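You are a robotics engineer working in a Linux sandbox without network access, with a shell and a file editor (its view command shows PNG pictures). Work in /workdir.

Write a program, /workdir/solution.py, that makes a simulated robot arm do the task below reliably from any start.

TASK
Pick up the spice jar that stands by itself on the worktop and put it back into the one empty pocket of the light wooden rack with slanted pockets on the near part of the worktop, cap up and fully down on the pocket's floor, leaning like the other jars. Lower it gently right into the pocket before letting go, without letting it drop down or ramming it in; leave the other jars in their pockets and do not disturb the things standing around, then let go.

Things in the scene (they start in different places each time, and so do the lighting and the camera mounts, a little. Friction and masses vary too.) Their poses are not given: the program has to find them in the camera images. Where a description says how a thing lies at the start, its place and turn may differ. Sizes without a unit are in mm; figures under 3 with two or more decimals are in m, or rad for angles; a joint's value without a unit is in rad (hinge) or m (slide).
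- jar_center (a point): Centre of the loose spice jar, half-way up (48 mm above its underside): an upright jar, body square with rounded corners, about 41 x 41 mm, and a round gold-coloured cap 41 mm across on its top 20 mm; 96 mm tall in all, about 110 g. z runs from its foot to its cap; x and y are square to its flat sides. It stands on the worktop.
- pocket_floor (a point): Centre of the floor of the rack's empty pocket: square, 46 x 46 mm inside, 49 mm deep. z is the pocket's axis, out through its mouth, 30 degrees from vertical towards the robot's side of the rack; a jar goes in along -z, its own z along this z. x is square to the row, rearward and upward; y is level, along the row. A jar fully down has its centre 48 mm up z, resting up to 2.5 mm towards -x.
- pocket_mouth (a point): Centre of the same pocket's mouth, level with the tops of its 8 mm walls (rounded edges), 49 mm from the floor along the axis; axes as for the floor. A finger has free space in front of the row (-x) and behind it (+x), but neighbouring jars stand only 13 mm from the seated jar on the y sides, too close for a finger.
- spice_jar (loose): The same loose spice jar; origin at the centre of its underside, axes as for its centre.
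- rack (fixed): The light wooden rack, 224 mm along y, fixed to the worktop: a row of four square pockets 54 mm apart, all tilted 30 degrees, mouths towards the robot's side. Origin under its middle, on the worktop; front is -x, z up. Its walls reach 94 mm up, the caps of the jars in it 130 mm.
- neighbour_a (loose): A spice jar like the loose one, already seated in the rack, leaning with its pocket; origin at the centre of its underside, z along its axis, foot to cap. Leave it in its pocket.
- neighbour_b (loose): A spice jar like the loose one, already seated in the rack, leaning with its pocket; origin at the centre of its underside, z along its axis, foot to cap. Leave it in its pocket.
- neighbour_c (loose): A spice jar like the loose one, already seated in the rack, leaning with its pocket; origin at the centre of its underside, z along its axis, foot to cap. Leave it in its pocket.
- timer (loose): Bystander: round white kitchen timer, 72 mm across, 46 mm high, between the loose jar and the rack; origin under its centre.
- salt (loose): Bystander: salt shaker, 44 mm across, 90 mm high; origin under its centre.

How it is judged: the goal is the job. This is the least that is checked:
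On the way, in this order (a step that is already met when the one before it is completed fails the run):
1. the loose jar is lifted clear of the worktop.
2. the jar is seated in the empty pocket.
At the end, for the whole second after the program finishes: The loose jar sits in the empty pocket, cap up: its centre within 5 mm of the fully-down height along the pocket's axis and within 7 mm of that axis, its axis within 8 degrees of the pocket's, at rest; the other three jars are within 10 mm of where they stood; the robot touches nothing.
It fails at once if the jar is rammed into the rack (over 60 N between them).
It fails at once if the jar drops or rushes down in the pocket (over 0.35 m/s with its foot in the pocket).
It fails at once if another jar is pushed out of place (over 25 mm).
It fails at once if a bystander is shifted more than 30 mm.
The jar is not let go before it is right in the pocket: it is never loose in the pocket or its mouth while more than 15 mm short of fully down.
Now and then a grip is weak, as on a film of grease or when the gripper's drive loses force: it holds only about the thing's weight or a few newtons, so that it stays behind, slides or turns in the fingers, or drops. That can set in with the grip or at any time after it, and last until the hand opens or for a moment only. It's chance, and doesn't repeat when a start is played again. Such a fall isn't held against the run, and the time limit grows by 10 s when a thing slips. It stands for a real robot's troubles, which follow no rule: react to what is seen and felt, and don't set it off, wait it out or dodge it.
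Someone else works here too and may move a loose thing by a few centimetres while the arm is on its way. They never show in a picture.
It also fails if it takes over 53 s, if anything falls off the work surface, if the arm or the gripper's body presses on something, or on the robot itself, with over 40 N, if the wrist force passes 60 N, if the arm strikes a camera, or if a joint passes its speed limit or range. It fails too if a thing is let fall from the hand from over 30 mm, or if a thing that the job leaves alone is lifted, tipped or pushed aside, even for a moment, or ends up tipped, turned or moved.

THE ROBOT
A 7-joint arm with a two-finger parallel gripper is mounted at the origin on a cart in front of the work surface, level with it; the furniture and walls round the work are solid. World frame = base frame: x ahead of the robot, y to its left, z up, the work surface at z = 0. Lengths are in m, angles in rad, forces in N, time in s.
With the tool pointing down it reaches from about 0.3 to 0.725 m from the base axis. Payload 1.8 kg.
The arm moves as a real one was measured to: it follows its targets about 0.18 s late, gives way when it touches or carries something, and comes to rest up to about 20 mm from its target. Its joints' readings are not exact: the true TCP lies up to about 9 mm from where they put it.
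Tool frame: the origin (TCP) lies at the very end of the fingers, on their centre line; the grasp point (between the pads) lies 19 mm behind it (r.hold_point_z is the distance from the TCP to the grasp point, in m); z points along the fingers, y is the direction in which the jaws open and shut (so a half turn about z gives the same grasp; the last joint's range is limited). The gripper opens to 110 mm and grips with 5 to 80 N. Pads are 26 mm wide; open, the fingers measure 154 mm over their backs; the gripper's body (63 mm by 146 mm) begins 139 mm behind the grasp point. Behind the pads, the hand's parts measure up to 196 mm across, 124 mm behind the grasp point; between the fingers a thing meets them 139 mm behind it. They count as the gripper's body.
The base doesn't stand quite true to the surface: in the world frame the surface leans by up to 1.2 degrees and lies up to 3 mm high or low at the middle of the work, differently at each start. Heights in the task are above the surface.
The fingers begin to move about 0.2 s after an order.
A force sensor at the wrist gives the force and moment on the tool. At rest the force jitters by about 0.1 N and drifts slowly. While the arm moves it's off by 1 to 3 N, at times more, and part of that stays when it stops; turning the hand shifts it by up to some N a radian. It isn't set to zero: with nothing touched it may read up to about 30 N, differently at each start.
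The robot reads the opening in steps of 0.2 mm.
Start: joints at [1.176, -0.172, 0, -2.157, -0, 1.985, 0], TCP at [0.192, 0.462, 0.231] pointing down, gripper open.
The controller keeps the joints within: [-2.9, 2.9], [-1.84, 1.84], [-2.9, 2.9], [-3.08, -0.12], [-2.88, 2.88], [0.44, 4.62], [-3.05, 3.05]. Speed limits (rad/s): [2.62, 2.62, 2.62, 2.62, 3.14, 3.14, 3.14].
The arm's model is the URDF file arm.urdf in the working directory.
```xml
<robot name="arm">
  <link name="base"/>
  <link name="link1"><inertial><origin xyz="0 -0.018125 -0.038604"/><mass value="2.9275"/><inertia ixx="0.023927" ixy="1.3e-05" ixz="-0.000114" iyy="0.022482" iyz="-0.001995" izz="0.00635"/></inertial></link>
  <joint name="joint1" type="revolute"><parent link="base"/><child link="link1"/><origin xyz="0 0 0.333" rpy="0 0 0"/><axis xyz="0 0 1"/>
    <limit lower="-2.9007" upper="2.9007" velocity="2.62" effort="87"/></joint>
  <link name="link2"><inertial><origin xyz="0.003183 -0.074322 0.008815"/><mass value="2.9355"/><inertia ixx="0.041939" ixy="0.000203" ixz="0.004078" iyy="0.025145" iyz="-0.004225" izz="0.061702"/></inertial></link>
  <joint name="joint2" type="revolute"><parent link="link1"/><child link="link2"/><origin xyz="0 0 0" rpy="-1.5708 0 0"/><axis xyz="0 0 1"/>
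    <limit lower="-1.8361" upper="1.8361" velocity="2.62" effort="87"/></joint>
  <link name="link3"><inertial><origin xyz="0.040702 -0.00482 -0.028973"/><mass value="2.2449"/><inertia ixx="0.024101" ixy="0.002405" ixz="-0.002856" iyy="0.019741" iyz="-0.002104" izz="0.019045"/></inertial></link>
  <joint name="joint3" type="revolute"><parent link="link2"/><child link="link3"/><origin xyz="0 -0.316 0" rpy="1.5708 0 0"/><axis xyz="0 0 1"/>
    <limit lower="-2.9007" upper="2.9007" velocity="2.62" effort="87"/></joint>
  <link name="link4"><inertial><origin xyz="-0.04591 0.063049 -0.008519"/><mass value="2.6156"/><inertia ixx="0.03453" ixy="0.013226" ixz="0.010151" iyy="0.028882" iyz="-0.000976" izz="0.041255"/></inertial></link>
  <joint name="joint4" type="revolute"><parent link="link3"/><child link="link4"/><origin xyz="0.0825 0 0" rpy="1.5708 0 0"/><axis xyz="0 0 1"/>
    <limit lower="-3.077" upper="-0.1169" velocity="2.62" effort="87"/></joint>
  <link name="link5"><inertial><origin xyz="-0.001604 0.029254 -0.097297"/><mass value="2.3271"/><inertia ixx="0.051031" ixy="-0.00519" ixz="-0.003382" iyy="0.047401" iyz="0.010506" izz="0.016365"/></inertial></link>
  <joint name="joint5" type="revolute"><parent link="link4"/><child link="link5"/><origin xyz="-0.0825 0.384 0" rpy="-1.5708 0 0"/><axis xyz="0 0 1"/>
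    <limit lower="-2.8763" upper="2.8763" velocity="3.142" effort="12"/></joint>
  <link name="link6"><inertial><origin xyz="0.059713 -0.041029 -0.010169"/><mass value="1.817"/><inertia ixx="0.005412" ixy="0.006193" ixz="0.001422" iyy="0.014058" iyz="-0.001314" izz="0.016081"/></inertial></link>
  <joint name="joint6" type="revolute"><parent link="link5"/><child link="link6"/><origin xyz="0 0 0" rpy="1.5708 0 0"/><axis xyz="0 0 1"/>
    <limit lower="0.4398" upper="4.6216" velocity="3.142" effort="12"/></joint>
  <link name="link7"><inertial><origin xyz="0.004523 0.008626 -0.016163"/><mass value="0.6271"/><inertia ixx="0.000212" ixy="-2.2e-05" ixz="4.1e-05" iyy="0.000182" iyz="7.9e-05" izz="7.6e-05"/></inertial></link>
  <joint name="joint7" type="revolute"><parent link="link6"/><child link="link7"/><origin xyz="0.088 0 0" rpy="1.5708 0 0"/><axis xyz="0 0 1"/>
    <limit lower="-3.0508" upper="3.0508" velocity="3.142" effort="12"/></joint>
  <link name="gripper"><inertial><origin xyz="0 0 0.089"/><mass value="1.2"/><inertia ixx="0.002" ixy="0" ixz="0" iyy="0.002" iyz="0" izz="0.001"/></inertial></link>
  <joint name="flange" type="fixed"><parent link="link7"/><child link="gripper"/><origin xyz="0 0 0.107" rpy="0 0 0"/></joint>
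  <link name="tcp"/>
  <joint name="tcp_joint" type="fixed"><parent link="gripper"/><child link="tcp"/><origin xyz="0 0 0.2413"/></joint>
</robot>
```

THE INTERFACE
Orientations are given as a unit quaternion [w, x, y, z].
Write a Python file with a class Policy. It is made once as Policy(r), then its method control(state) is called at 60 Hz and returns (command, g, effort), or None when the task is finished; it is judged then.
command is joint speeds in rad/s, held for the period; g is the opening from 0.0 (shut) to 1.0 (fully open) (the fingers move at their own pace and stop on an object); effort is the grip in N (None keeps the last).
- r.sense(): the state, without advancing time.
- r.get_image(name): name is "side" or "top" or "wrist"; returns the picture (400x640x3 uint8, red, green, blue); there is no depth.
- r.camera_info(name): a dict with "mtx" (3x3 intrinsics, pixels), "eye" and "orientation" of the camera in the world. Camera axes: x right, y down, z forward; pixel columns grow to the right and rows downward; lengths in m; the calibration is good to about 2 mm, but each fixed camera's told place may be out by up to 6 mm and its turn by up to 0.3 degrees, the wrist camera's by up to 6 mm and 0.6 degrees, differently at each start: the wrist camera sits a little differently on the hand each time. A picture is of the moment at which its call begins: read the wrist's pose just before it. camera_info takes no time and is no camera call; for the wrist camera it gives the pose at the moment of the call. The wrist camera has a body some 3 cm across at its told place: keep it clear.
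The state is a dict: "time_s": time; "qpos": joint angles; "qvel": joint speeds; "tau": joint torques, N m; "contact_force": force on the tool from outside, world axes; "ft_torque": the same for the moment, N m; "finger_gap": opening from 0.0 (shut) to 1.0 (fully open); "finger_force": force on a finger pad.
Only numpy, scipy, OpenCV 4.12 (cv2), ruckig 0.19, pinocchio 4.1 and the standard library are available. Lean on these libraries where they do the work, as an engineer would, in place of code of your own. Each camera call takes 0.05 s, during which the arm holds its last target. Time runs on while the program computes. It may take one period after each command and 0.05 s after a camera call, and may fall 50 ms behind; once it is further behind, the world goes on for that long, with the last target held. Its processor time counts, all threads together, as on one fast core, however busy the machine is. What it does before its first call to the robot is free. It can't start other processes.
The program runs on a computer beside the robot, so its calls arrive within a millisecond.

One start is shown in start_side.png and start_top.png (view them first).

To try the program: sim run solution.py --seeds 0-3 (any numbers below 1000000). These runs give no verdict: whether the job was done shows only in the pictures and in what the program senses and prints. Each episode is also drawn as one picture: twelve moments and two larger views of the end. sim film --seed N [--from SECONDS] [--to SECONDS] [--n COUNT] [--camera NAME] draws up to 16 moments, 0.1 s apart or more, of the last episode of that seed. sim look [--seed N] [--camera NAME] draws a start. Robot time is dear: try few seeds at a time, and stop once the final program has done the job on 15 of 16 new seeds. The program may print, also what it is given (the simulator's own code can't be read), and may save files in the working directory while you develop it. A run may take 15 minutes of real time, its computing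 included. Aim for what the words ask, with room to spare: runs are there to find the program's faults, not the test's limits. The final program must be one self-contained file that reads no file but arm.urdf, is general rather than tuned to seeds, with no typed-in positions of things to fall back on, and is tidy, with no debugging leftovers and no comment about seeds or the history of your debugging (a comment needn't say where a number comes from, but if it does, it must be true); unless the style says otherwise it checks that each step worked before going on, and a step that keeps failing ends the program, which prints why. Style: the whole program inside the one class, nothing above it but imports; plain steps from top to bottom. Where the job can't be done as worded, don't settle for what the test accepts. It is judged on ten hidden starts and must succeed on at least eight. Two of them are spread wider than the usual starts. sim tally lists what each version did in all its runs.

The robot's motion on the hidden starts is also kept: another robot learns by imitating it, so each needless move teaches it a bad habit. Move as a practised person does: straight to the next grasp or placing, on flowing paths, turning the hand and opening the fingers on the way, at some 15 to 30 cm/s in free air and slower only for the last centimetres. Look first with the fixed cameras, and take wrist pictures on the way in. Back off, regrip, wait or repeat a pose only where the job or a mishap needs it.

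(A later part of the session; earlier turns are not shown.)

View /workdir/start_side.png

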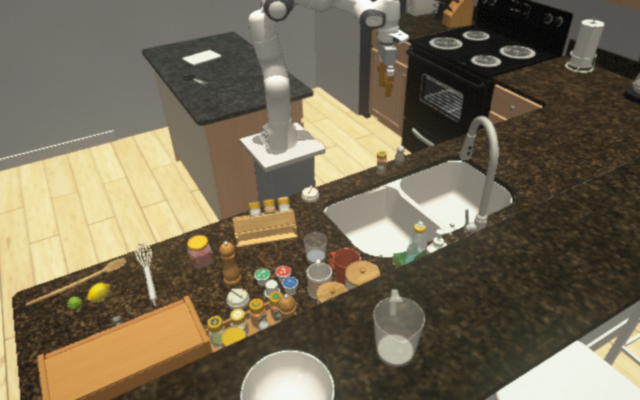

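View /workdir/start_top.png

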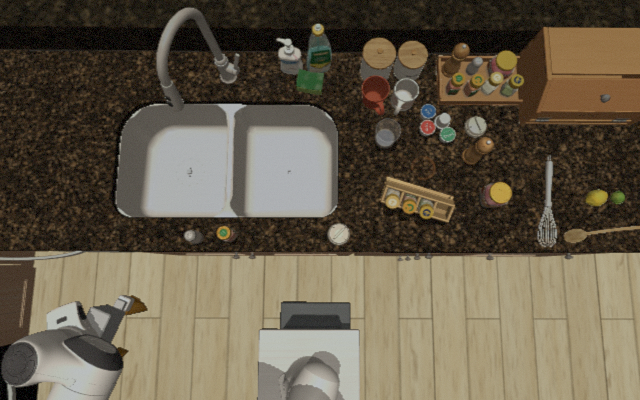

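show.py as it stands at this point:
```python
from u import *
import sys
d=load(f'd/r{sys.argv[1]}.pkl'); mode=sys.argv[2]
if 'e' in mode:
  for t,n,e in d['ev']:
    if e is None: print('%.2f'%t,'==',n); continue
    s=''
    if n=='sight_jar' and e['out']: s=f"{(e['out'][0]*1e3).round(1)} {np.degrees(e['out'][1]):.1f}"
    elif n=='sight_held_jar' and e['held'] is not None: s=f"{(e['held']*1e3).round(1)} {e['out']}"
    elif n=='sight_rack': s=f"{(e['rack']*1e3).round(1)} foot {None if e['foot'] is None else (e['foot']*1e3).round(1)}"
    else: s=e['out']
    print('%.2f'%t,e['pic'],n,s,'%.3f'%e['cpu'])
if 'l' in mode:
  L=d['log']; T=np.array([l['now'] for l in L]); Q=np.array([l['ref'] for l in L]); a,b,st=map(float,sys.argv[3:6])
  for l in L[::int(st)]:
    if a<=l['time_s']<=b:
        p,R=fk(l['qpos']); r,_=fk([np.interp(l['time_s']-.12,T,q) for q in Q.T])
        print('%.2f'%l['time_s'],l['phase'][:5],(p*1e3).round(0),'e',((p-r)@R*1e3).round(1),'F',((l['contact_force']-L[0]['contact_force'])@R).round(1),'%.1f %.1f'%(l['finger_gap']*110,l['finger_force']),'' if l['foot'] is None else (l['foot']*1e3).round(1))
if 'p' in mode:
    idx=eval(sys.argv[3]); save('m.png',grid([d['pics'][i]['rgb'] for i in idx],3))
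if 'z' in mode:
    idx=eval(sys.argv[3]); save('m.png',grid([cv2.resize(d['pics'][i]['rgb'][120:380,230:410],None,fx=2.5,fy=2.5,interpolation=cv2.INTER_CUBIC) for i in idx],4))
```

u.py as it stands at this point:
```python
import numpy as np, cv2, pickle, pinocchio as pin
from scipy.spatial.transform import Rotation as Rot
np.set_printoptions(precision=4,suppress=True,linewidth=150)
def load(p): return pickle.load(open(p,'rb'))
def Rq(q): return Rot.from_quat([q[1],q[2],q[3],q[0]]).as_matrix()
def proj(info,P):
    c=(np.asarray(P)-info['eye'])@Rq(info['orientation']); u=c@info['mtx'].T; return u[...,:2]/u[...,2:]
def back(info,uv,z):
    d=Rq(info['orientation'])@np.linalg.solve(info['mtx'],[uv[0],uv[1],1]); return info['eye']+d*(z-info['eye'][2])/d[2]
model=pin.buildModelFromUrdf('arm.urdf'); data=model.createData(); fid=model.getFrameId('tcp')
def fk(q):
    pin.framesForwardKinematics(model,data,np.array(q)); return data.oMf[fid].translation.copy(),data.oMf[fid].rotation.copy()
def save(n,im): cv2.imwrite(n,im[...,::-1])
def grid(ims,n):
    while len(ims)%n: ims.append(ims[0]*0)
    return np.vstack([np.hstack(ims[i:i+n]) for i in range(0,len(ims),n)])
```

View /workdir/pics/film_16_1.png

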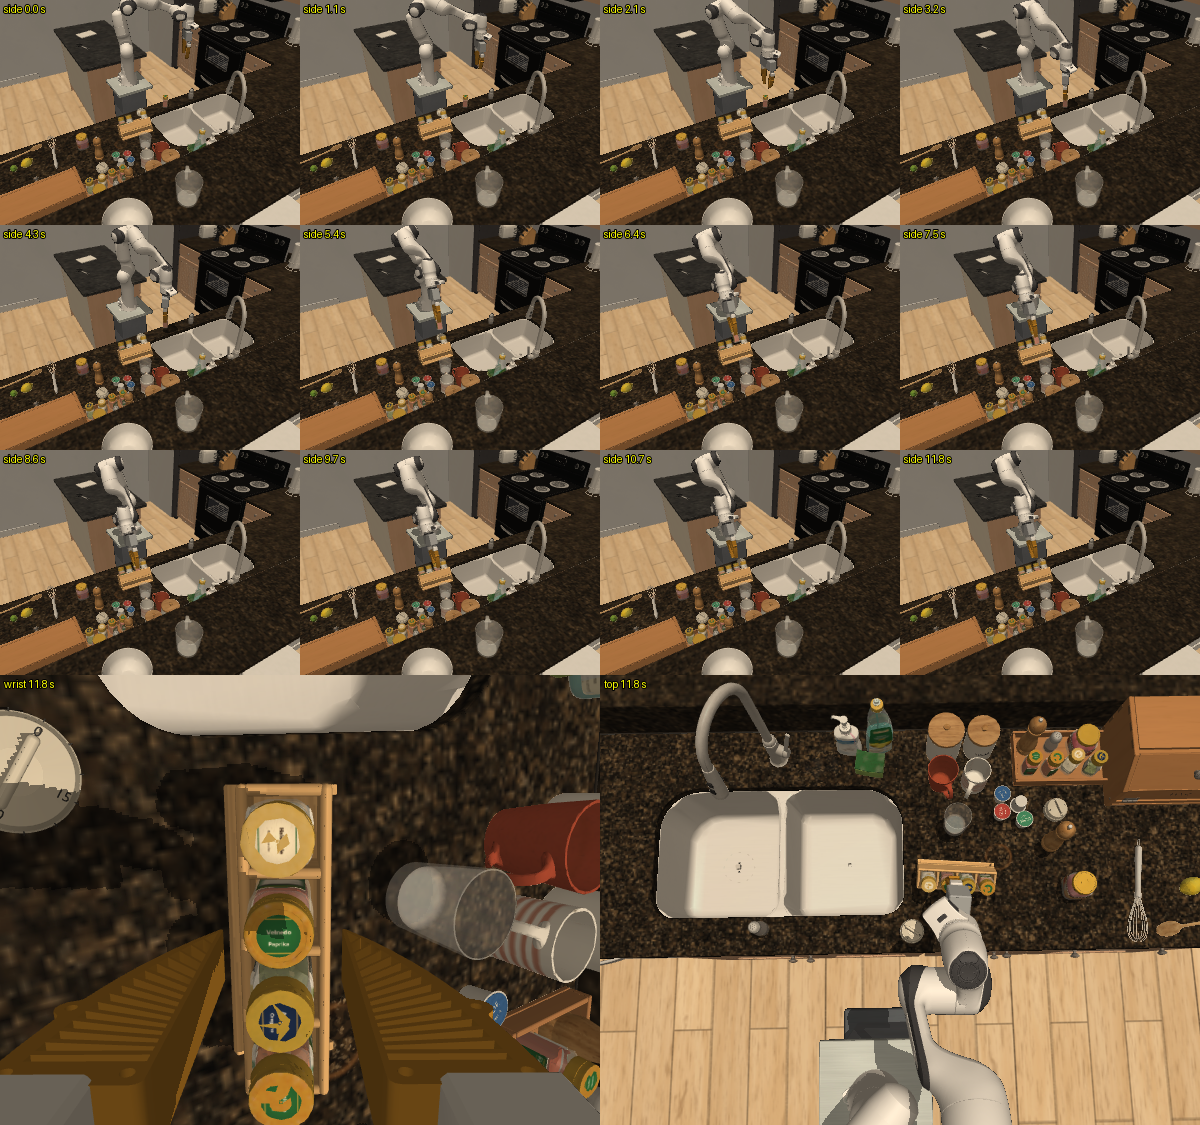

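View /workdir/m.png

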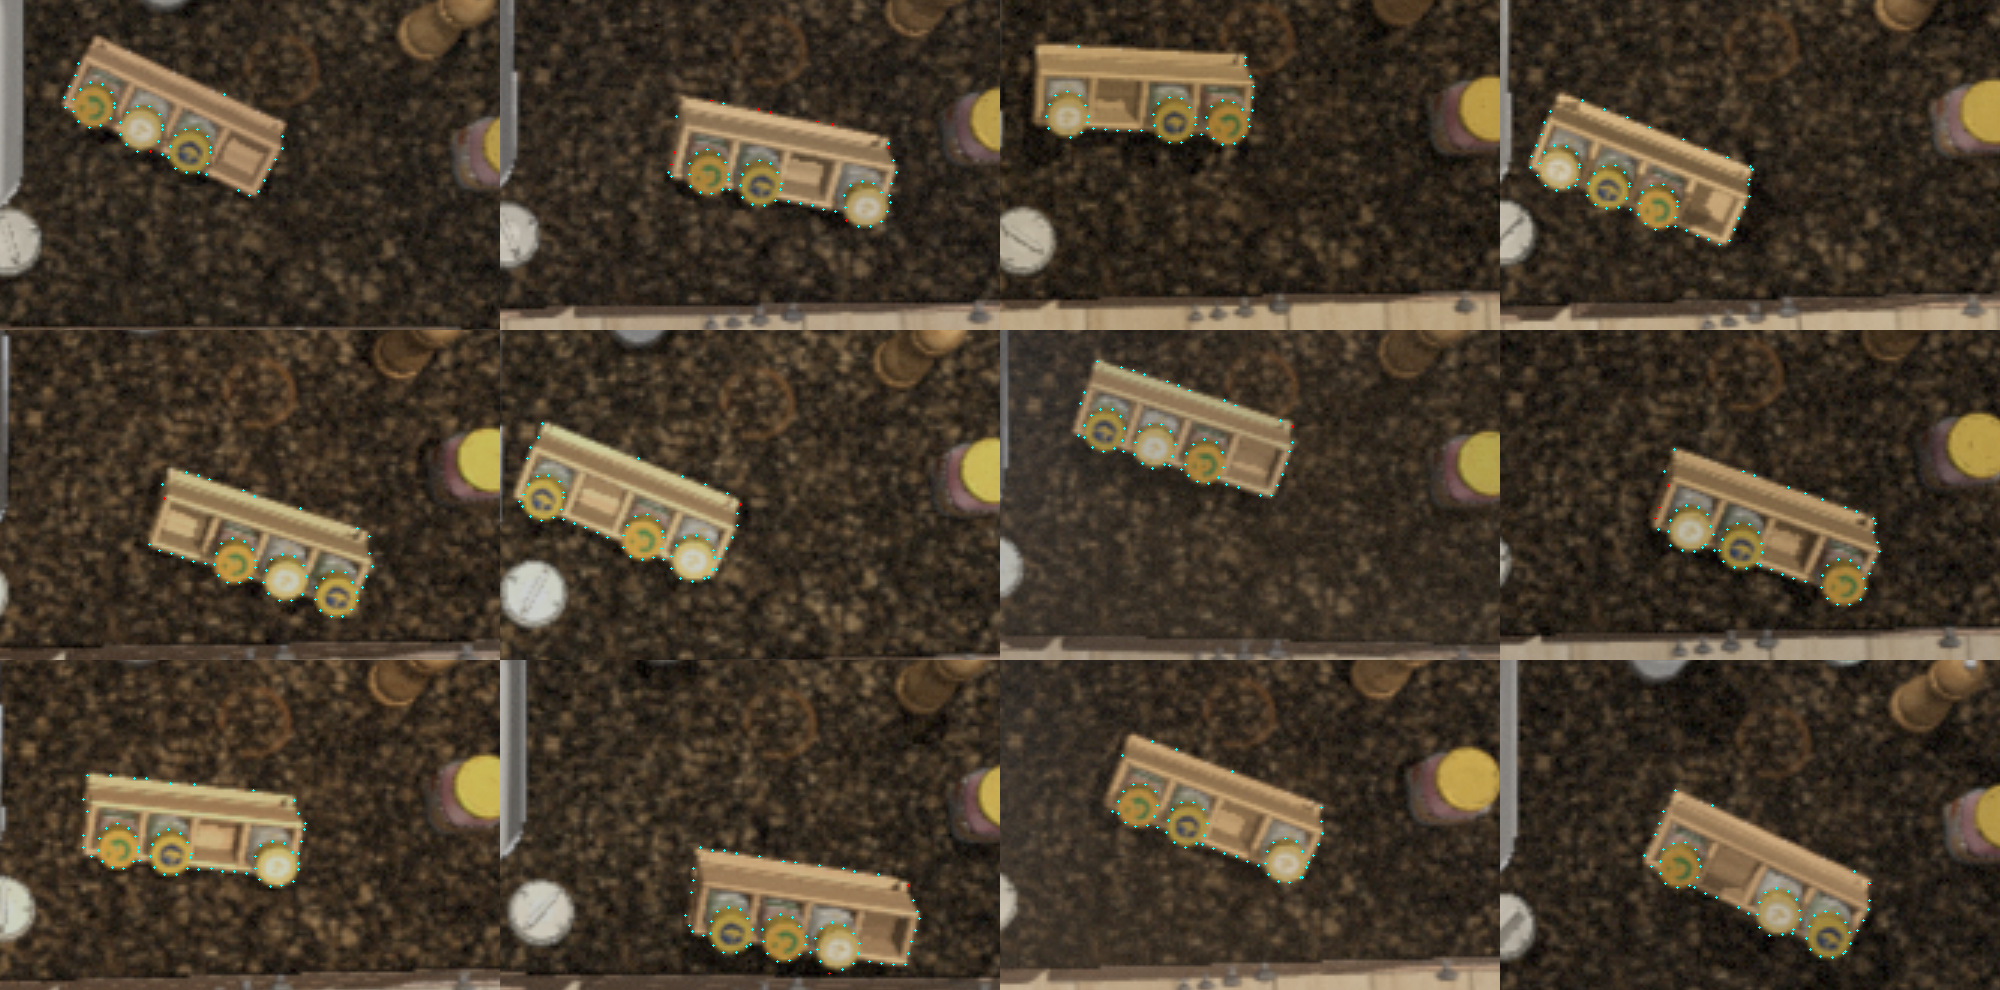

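```bash
cd /workdir; python3 show.py 6853 z "[7,9,11,13,14,16,17,18]"; cat > t4.py <<'E'
from u import *
from scipy.signal import savgol_filter as sg
gid=model.getFrameId('gripper')
for f in('6853','1977'):
    L=load(f'd/r{f}.pkl')['log']
    t=np.array([l['time_s'] for l in L]); q=np.array([l['qpos'] for l in L]); v=np.array([l['qvel'] for l in L]); tau=np.array([l['tau'] for l in L]); ref=np.array([l['ref'] for l in L]); now=np.array([l['now'] for l in L]); sent=np.array([l['sent'] for l in L])
    if f=='6853':
      for k in range(0,len(L),9):
        if t[k]>5.5: print('%.2f'%t[k],q[k].round(2),v[k].round(2),((q[k]-[np.interp(t[k]-.12,now,x) for x in ref.T])*1e3).round(0), np.linalg.svd(pin.computeFrameJacobian(model,data,q[k],fid,pin.LOCAL_WORLD_ALIGNED))[1][-1].round(3))
    tt=np.c_[now,now+1/60].ravel(); ss=np.c_[np.roll(sent,1,0),sent].reshape(-1,7)
    a=np.gradient(sg(v,5,2,axis=0),t,axis=0); m=(t>.4)&(t<8.7)
    g=np.array([pin.computeGeneralizedGravity(model,data,x).copy() for x in q])
    KD=[]
    for k in range(len(t)):
        J=pin.computeFrameJacobian(model,data,q[k],gid,pin.LOCAL_WORLD_ALIGNED)
        KD.append((np.diag([40,30,50,25,35,25,10.])+J.T@np.diag([400]*3+[15]*3)@J,np.diag([4,6,5,5,3,2,1.])+J.T@np.diag([37]*3+[2]*3)@J))
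    R=[]
    for d in np.arange(.05,.14,.01):
        c=np.array([np.interp(t-d,tt,x) for x in ss.T]).T
        T=np.array([K@(c[k]-q[k])-D@v[k] for k,(K,D) in enumerate(KD)]); r=(tau-g-T)[m]; print(round(d,2),r.std(0).round(2),r.mean(0).round(2)); R.append((r.std(0).sum(),T))
    T=min(R,key=lambda x:x[0])[1]
    F=T-np.array([pin.rnea(model,data,*x).copy() for x in zip(q,v,a)])+g-a*[.15,.1,.1,.12,.06,.04,.035]
    bins=[-2,-.3,-.1,-.03,-.01,.01,.03,.1,.3,2]
    for j in range(7): print(j,np.array([np.median(F[m&(v[:,j]>lo)&(v[:,j]<hi),j]) if (m&(v[:,j]>lo)&(v[:,j]<hi)).sum()>3 else np.nan for lo,hi in zip(bins,bins[1:])]).round(2))
E
python3 t4.py
```

View /workdir/m.png

```text
5.52 [ 0.43 -0.54 -0.82 -2.59 -0.52  2.52 -1.44] [-0.45  0.18 -0.08 -0.   -0.24  0.55  0.48] [ 2.  8.  0.  2. -0.  3.  8.] 0.153
5.72 [ 0.34 -0.49 -0.83 -2.59 -0.57  2.62 -1.35] [-0.33  0.26 -0.04  0.05 -0.14  0.41  0.43] [-0. 10.  2.  2.  2.  0.  0.] 0.145
5.87 [ 0.3  -0.45 -0.84 -2.58 -0.59  2.7  -1.28] [-0.2   0.31 -0.14  0.12 -0.11  0.47  0.31] [ 7.  4. -2.  2.  5. -4. -4.] 0.138
6.07 [ 0.3  -0.38 -0.88 -2.56 -0.58  2.78 -1.27] [ 0.09  0.36 -0.19  0.05  0.1   0.3   0.  ] [ 4.  8.  3. -2.  4. -1. -5.] 0.12
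6.22 [ 0.33 -0.33 -0.93 -2.55 -0.55  2.83 -1.28] [ 0.33  0.36 -0.36  0.04  0.28  0.35 -0.19] [-1.  5.  5. -3.  5. -3. -5.] 0.105
6.42 [ 0.41 -0.25 -1.01 -2.54 -0.48  2.9  -1.33] [ 0.4   0.37 -0.38  0.05  0.34  0.27 -0.22] [ 4.  4. -1. -3.  8. -1. -7.] 0.081
6.57 [ 0.5  -0.2  -1.09 -2.53 -0.4   2.94 -1.38] [ 0.76  0.38 -0.7   0.04  0.75  0.33 -0.54] [ 4.  0.  1. -3.  9. -4. -7.] 0.061
6.77 [ 0.62 -0.15 -1.2  -2.53 -0.29  2.98 -1.47] [ 0.26  0.08 -0.24  0.02  0.19  0.07 -0.15] [-12. -13.  13.  -5.  -7.  -9.   2.] 0.043
6.92 [ 0.64 -0.14 -1.22 -2.53 -0.28  2.99 -1.47] [ 0.07  0.05 -0.05  0.02  0.05  0.02 -0.02] [-4. -9.  5. -2. -7. -7.  5.] 0.04
7.07 [ 0.64 -0.13 -1.22 -2.52 -0.27  2.99 -1.47] [ 0.    0.03  0.   -0.    0.    0.02  0.  ] [ 0. -3.  3. -1. -2. -4.  3.] 0.039
7.22 [ 0.64 -0.13 -1.22 -2.52 -0.27  2.99 -1.47] [ 0.  0.  0.  0. -0. -0. -0.] [ 0. -1.  3. -1. -2. -3.  3.] 0.039
7.42 [ 0.64 -0.13 -1.22 -2.52 -0.27  2.99 -1.47] [ 0.    0.   -0.01  0.    0.01 -0.   -0.01] [ 0. -1.  2. -1. -2. -3.  3.] 0.039
7.57 [ 0.68 -0.12 -1.25 -2.52 -0.24  3.   -1.5 ] [ 0.49  0.16 -0.44  0.02  0.47  0.11 -0.36] [ 13.   4. -11.  -1.  14.   2. -10.] 0.034
7.72 [ 0.78 -0.09 -1.34 -2.52 -0.15  3.02 -1.57] [ 0.88  0.18 -0.78  0.03  0.69  0.09 -0.52] [ 12.   2. -11.  -0.  14.  -0. -12.] 0.025
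7.87 [ 0.97 -0.07 -1.52 -2.52 -0.04  3.03 -1.65] [ 1.67  0.03 -1.57  0.03  0.42  0.08 -0.37] [ 25.  -5. -26.  -1.   3.  -3.  -5.] 0.015
8.02 [ 1.21 -0.09 -1.76 -2.5  -0.08  3.04 -1.62] [ 1.33 -0.17 -1.46  0.1  -0.69  0.05  0.51] [-14. -14.  10.   2. -21.  -3.  11.] 0.019
8.17 [ 1.38 -0.11 -1.95 -2.49 -0.19  3.05 -1.54] [ 0.93 -0.2  -1.01  0.08 -0.66  0.05  0.51] [ -8. -17.   4.   6. -14.  -5.   5.] 0.028
8.32 [ 1.49 -0.14 -2.08 -2.48 -0.28  3.06 -1.47] [ 0.65 -0.15 -0.74  0.08 -0.53  0.08  0.41] [ -3. -20.  -1.   5. -15.  -3.   5.] 0.035
8.47 [ 1.58 -0.16 -2.17 -2.47 -0.35  3.07 -1.42] [ 0.54 -0.11 -0.59  0.09 -0.43  0.04  0.35] [ -3. -20.  -1.   5. -14.  -1.   4.] 0.041
8.62 [ 1.66 -0.17 -2.26 -2.45 -0.41  3.07 -1.37] [ 0.48 -0.1  -0.51  0.09 -0.37  0.03  0.32] [ -2. -15.   1.   4. -12.  -2.   6.] 0.045
8.77 [ 1.72 -0.19 -2.33 -2.44 -0.46  3.08 -1.32] [ 0.41 -0.15 -0.46  0.1  -0.34  0.05  0.27] [ -2. -15.   1.   5. -11.  -2.   6.] 0.05
8.92 [ 1.78 -0.22 -2.39 -2.42 -0.51  3.09 -1.29] [ 0.37 -0.15 -0.41  0.1  -0.3   0.06  0.23] [ -3. -20.   1.   7. -11.  -0.   4.] 0.054
9.07 [ 1.83 -0.22 -2.45 -2.41 -0.55  3.1  -1.25] [ 0.3   0.03 -0.32  0.02 -0.26  0.04  0.26] [ -6. -12.   4.   3. -11.   3.   5.] 0.056
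9.27 [ 1.86 -0.22 -2.48 -2.41 -0.57  3.1  -1.23] [-0.02 -0.    0.02 -0.    0.02 -0.   -0.01] [-13.  12.  15.  -8.   0.  -1.   2.] 0.055
9.42 [ 1.84 -0.22 -2.45 -2.41 -0.55  3.09 -1.25] [-0.21 -0.1   0.24 -0.    0.18 -0.04 -0.2 ] [-3.  4.  5. -1. -2. -2.  3.] 0.056
9.57 [ 1.82 -0.24 -2.44 -2.41 -0.54  3.09 -1.27] [-0.01 -0.05  0.    0.01  0.    0.02 -0.01] [  8. -15.  -7.   3.  -8.   1.   4.] 0.059
9.72 [ 1.81 -0.24 -2.42 -2.41 -0.53  3.09 -1.27] [-0.21  0.05  0.23 -0.04  0.14 -0.   -0.12] [ -4. -13.   5.   2.  -3.   1.  -0.] 0.058
9.87 [ 1.73 -0.21 -2.33 -2.43 -0.46  3.08 -1.32] [-1.09  0.36  1.19 -0.23  0.87 -0.14 -0.68] [-35.  -2.  40.  -4.  24.  -4. -21.] 0.052
10.02 [ 1.49 -0.13 -2.09 -2.47 -0.25  3.05 -1.5 ] [-1.84  0.66  1.87 -0.18  1.83 -0.27 -1.61] [  4.  13. -14.   8.  40.  -8. -40.] 0.034
10.17 [ 1.21 -0.1  -1.8  -2.51 -0.19  2.99 -1.58] [-1.94 -0.28  1.93 -0.33 -0.87  0.11  0.76] [ 464.   16. -488.   15.   -2.  -15.  -32.] 0.023
10.32 [ 0.9  -0.15 -1.51 -2.52 -0.34  2.98 -1.42] [-2.   -0.34  1.99 -0.08 -0.79 -0.33  0.71] [ 381.   46. -394.   12.   25.   28.   -9.] 0.031
10.47 [ 0.61 -0.2  -1.2  -2.54 -0.4   2.94 -1.38] [-1.83 -0.29  1.9  -0.07 -0.08 -0.08  0.  ] [ 112.    8. -114.   -4.  -11.    3.   18.] 0.054
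0.05 [1.36 0.56 0.94 0.44 0.36 0.19 0.32] [-0.07 -0.42  0.7   0.16  0.09 -0.05  0.14]
0.06 [0.96 0.36 0.67 0.27 0.24 0.12 0.2 ] [-0.19 -0.43  0.4   0.17  0.06 -0.02  0.13]
0.07 [0.58 0.17 0.45 0.13 0.11 0.06 0.09] [-0.31 -0.43  0.09  0.18  0.03  0.    0.12]
0.08 [0.29 0.1  0.35 0.16 0.07 0.06 0.06] [-0.42 -0.44 -0.21  0.19 -0.    0.03  0.1 ]
0.09 [0.4  0.27 0.48 0.31 0.17 0.12 0.16] [-0.54 -0.44 -0.51  0.2  -0.03  0.05  0.09]
0.1 [0.76 0.47 0.73 0.49 0.3  0.19 0.28] [-0.67 -0.45 -0.81  0.21 -0.06  0.08  0.08]
0.11 [1.11 0.65 0.97 0.66 0.42 0.25 0.38] [-0.79 -0.45 -1.11  0.22 -0.09  0.1   0.07]
0.12 [1.49 0.83 1.22 0.83 0.54 0.31 0.49] [-0.91 -0.46 -1.42  0.23 -0.12  0.13  0.05]
0.13 [1.85 1.01 1.47 0.99 0.66 0.37 0.59] [-1.03 -0.46 -1.72  0.23 -0.16  0.15  0.04]
0 [-0.73 -0.33 -0.77 -0.8   0.36  0.7   0.74  0.78  1.13]
1 [-1.83 -1.7  -1.55 -1.68 -0.64  0.06 -0.01  0.07 -0.28]
2 [-0.73 -0.53  0.01 -0.67 -0.64   nan  2.25  1.48   nan]
3 [-0.1   0.09 -0.02 -0.24  1.21  2.27  1.98  1.47   nan]
4 [-0.89 -0.84 -0.71 -0.8   0.51  0.91  0.91  0.87  0.87]
5 [-0.7  -0.61   nan   nan  0.56  1.37  0.77  0.75  1.1 ]
6 [-0.4  -0.46 -0.43 -0.41 -0.38   nan   nan  0.24  0.18]
0.05 [0.74 0.55 0.73 0.42 0.35 0.17 0.28] [0.26 0.01 0.85 0.3  0.13 0.   0.17]
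0.06 [0.46 0.36 0.51 0.26 0.22 0.11 0.18] [ 0.15 -0.    0.58  0.3   0.08  0.03  0.15]
0.07 [0.23 0.18 0.37 0.14 0.09 0.06 0.08] [ 0.04 -0.01  0.3   0.29  0.04  0.05  0.13]
0.08 [0.22 0.11 0.39 0.16 0.06 0.05 0.06] [-0.08 -0.03  0.03  0.29 -0.01  0.07  0.1 ]
0.09 [0.46 0.26 0.56 0.3  0.18 0.1  0.14] [-0.19 -0.04 -0.25  0.28 -0.05  0.09  0.08]
0.1 [0.74 0.45 0.8  0.47 0.31 0.16 0.24] [-0.3  -0.06 -0.52  0.28 -0.09  0.12  0.06]
0.11 [1.01 0.62 1.02 0.63 0.43 0.21 0.33] [-0.42 -0.07 -0.8   0.27 -0.14  0.14  0.03]
0.12 [1.28 0.8  1.26 0.8  0.55 0.27 0.42] [-0.53 -0.09 -1.07  0.27 -0.18  0.16  0.01]
0.13 [1.55 0.98 1.5  0.96 0.66 0.32 0.51] [-0.65 -0.11 -1.35  0.26 -0.23  0.19 -0.01]
0 [-0.66 -0.33 -0.72 -0.64  0.46  0.75  0.54  0.73  0.79]
1 [-1.9  -1.82 -1.58 -1.57  0.23  0.35  0.27  0.    0.21]
2 [-0.32 -0.18 -0.62 -0.71 -0.33  1.09  1.31   nan   nan]
3 [-0.07 -0.08 -0.27 -0.32  1.29  2.19  2.24  1.4    nan]
4 [-0.78 -0.71 -0.85 -0.76  0.8   0.92  0.89  0.9    nan]
5 [-0.8  -0.72   nan   nan  0.65  0.66  1.41  0.71  1.  ]
6 [-0.4  -0.41 -0.47 -0.41 -0.35  0.22  0.19  0.3   0.15]
```

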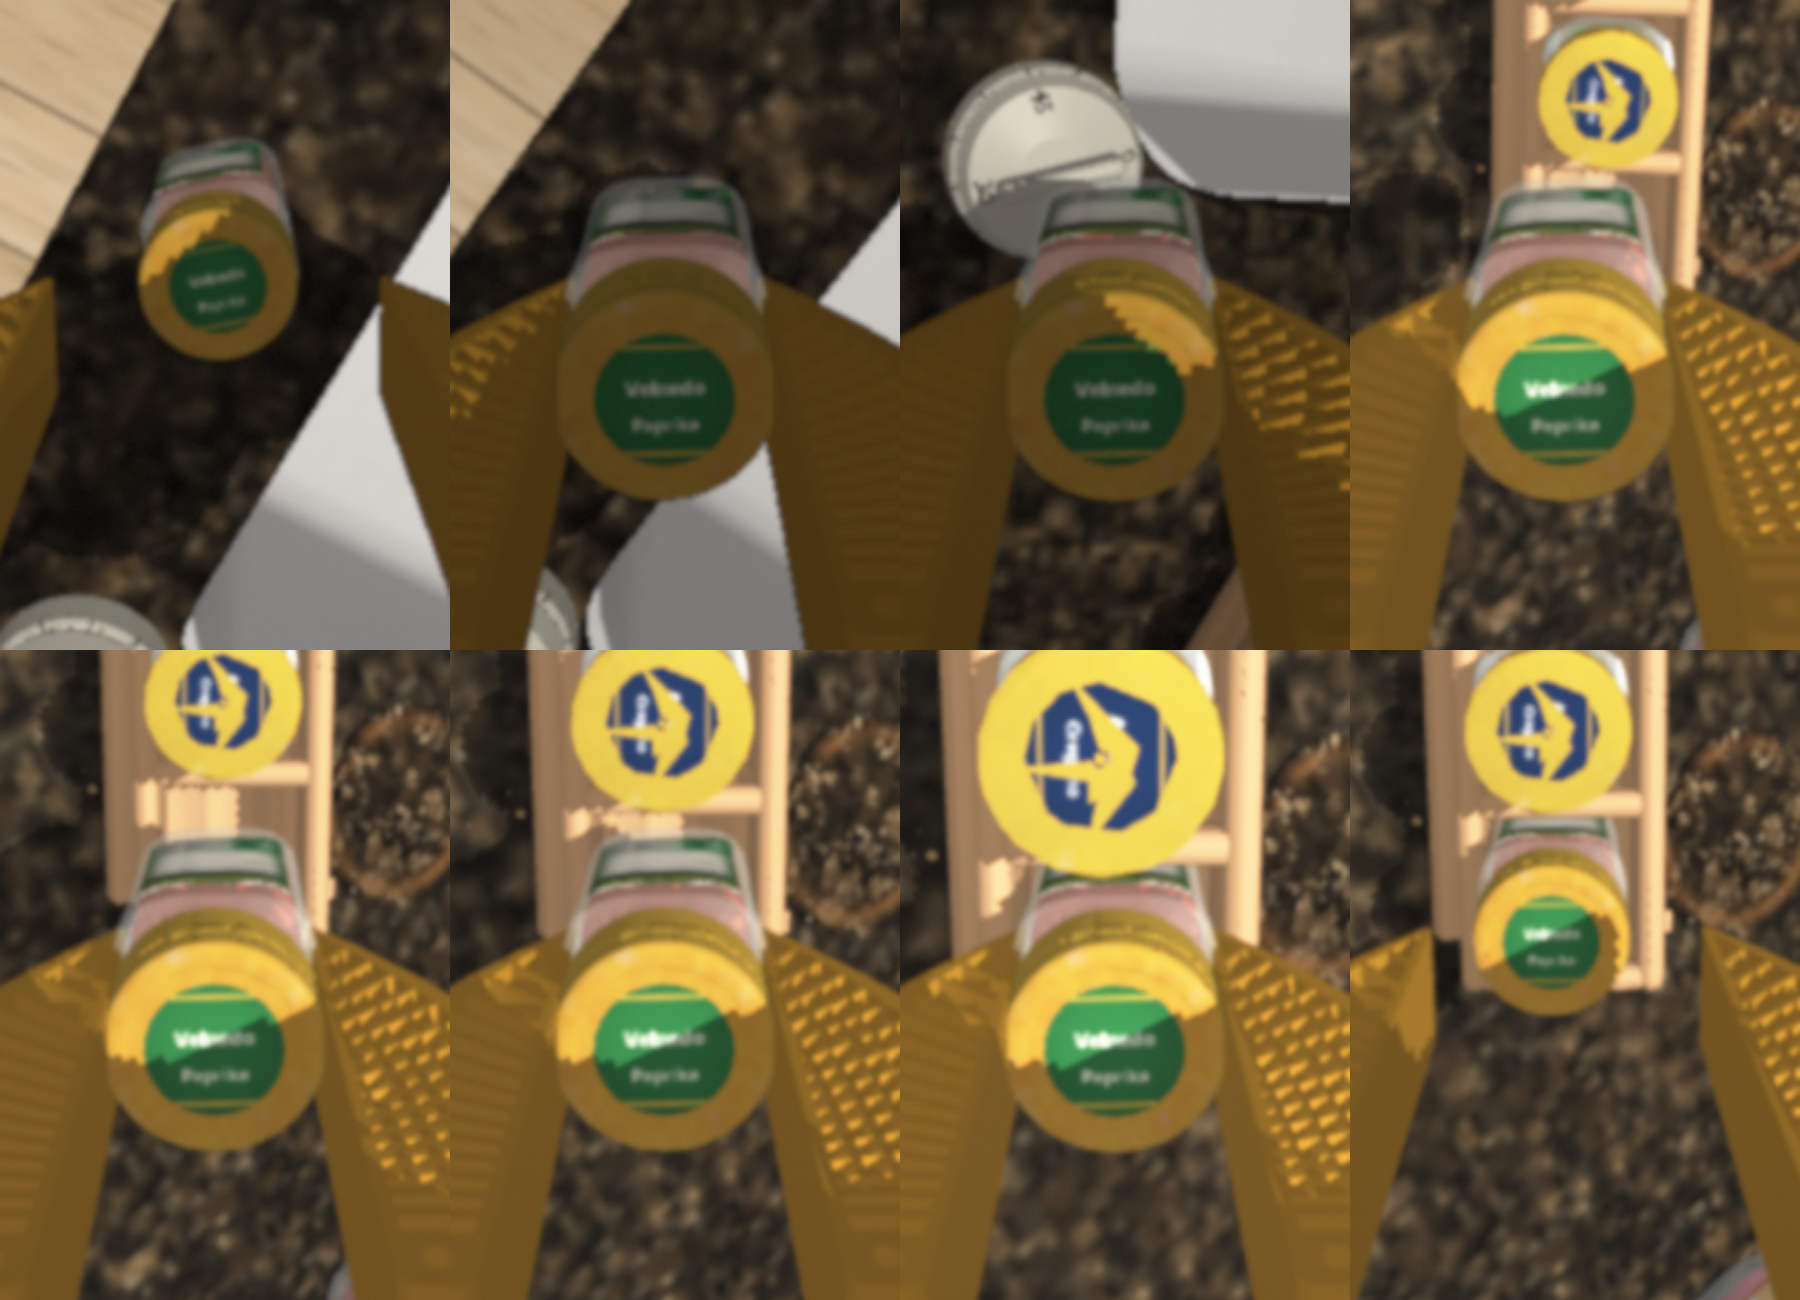

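```bash
cd /workdir; cat > t5.py <<'E'
from u import *
import sys
from multiprocessing import Pool
R0=np.array([[0,1,0],[1,0,0],[0,0,-1.]])
def Jf(q): return pin.computeFrameJacobian(model,data,q,fid,pin.LOCAL_WORLD_ALIGNED)
def swivel(q):
    pin.forwardKinematics(model,data,q); e=data.oMi[4].translation; w=data.oMi[6].translation
    return (w[0]*e[1]-w[1]*e[0])/np.hypot(w[0],w[1])
def ik(q,w,mode,k,ds):
    R=pin.rpy.rpyToMatrix(0.,w[4],w[3])@R0
    n=np.linalg.svd(Jf(q))[2][-1]
    if mode=='man':
        f=lambda q:np.log(np.linalg.svd(Jf(q),compute_uv=False)).sum()
        q=q+n*np.clip(k*(f(q+.01*n)-f(q-.01*n))/.02,-4,4)*ds
    if mode=='sw':
        g=(swivel(q+.01*n)-swivel(q))/.01; e=min(0,-k*w[4]/-.5236-swivel(q))
        q=q+n*np.clip(40*e*g/(g*g+.003),-3,3)*ds
    if mode=='q2':
        e=min(0,-k*w[4]/-.5236-q[1]) if w[4]<0 else 0; g=n[1]
        q=q+n*np.clip(40*e*g/(g*g+.01),-3,3)*ds
    for _ in range(2):
        a,A=fk(q); J=Jf(q); q=q+J.T@np.linalg.solve(J@J.T+np.diag([1e-5]*3+[2e-3]*3),np.r_[w[:3]-a,pin.log3(R@A.T)])
    return q,np.linalg.svd(J)[1][-1]
def ev(a):
    mode,k=a; rg=np.random.default_rng(0); O=[]
    for i in range(60):
        x,y,yaw=rg.uniform([.44,-.42,-35],[.63,-.2,8]); yaw=np.radians(yaw); Rp=pin.rpy.rpyToMatrix(0.,-.5236,yaw); m=np.array([x,y,.079])+Rp[:,1]*.054*(rg.integers(4)-1.5)
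        jx,jy,jw=rg.uniform([.43,-.04,-.8],[.51,.26,.8])
        q=np.array([1.176,-.172,0,-2.157,0,1.985,0]);p0,_=fk(q)
        wp=[np.r_[p0,-.39,0],np.r_[jx,jy,.166,jw,0],np.r_[jx,jy,.057,jw,0],np.r_[jx,jy,.157,jw,0],np.r_[m+Rp[:,2]*.145,yaw,-.5236],np.r_[m+Rp[:,2]*.008,yaw,-.5236]]
        L=[];V=[];S=[];lim=9
        for a,b in zip(wp,wp[1:]):
            ds=np.linalg.norm((b-a)[:3])/50; l=0;v=0;sm=1
            for u in np.linspace(0,1,51)[1:]:
                qq=q; q,s=ik(q,a+u*(b-a),mode,k,ds); l+=np.linalg.norm(q-qq); v=max(v,abs(q-qq).max()/ds); sm=min(sm,s); lim=min(lim,(q-model.lowerPositionLimit).min(),(model.upperPositionLimit-q).min())
            L.append(l);V.append(v);S.append(sm)
        O.append([sum(L),L[-1],V[-2],V[-1],-S[-1],-lim])
    O=np.array(O); return mode,k,O.mean(0).round(2),O.max(0).round(3)
with Pool(4) as p:
    for o in p.map(ev,[('',0),('man',3),('man',10),('man',30),('sw',.12),('sw',.16),('sw',.2),('sw',.24)]): print(o)
E
OMP_NUM_THREADS=1 python3 t5.py
```

```text
('', 0, array([ 5.37,  1.27,  3.05, 12.  , -0.08, -0.42]), array([ 6.69 ,  2.733,  5.321, 50.534, -0.013, -0.165]))
('man', 3, array([ 5.34,  1.28,  3.43, 13.38, -0.07, -0.32]), array([ 6.437,  2.564,  7.294, 77.58 , -0.006,  0.149]))
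('man', 10, array([ 5.18,  1.09,  3.54,  9.6 , -0.08, -0.25]), array([ 6.15 ,  1.979,  7.073, 48.477, -0.014,  0.149]))
('man', 30, array([ 5.18,  0.97,  3.69,  7.43, -0.1 , -0.23]), array([ 5.918,  1.806,  7.464, 32.915, -0.02 ,  0.136]))
('sw', 0.12, array([ 5.4 ,  1.28,  3.24, 12.87, -0.08, -0.42]), array([ 6.991,  2.935,  6.664, 87.336, -0.007, -0.152]))
('sw', 0.16, array([ 5.32,  1.18,  3.13, 10.21, -0.09, -0.42]), array([  7.33 ,   2.966,   6.276, 125.724,  -0.004,  -0.168]))
('sw', 0.2, array([ 5.25,  1.06,  3.11,  6.51, -0.11, -0.43]), array([ 6.322,  1.907,  6.175, 30.57 , -0.023, -0.186]))
('sw', 0.24, array([ 5.2 ,  0.95,  3.16,  4.69, -0.14, -0.43]), array([ 6.312,  1.563,  6.06 , 12.192, -0.054, -0.195]))
```

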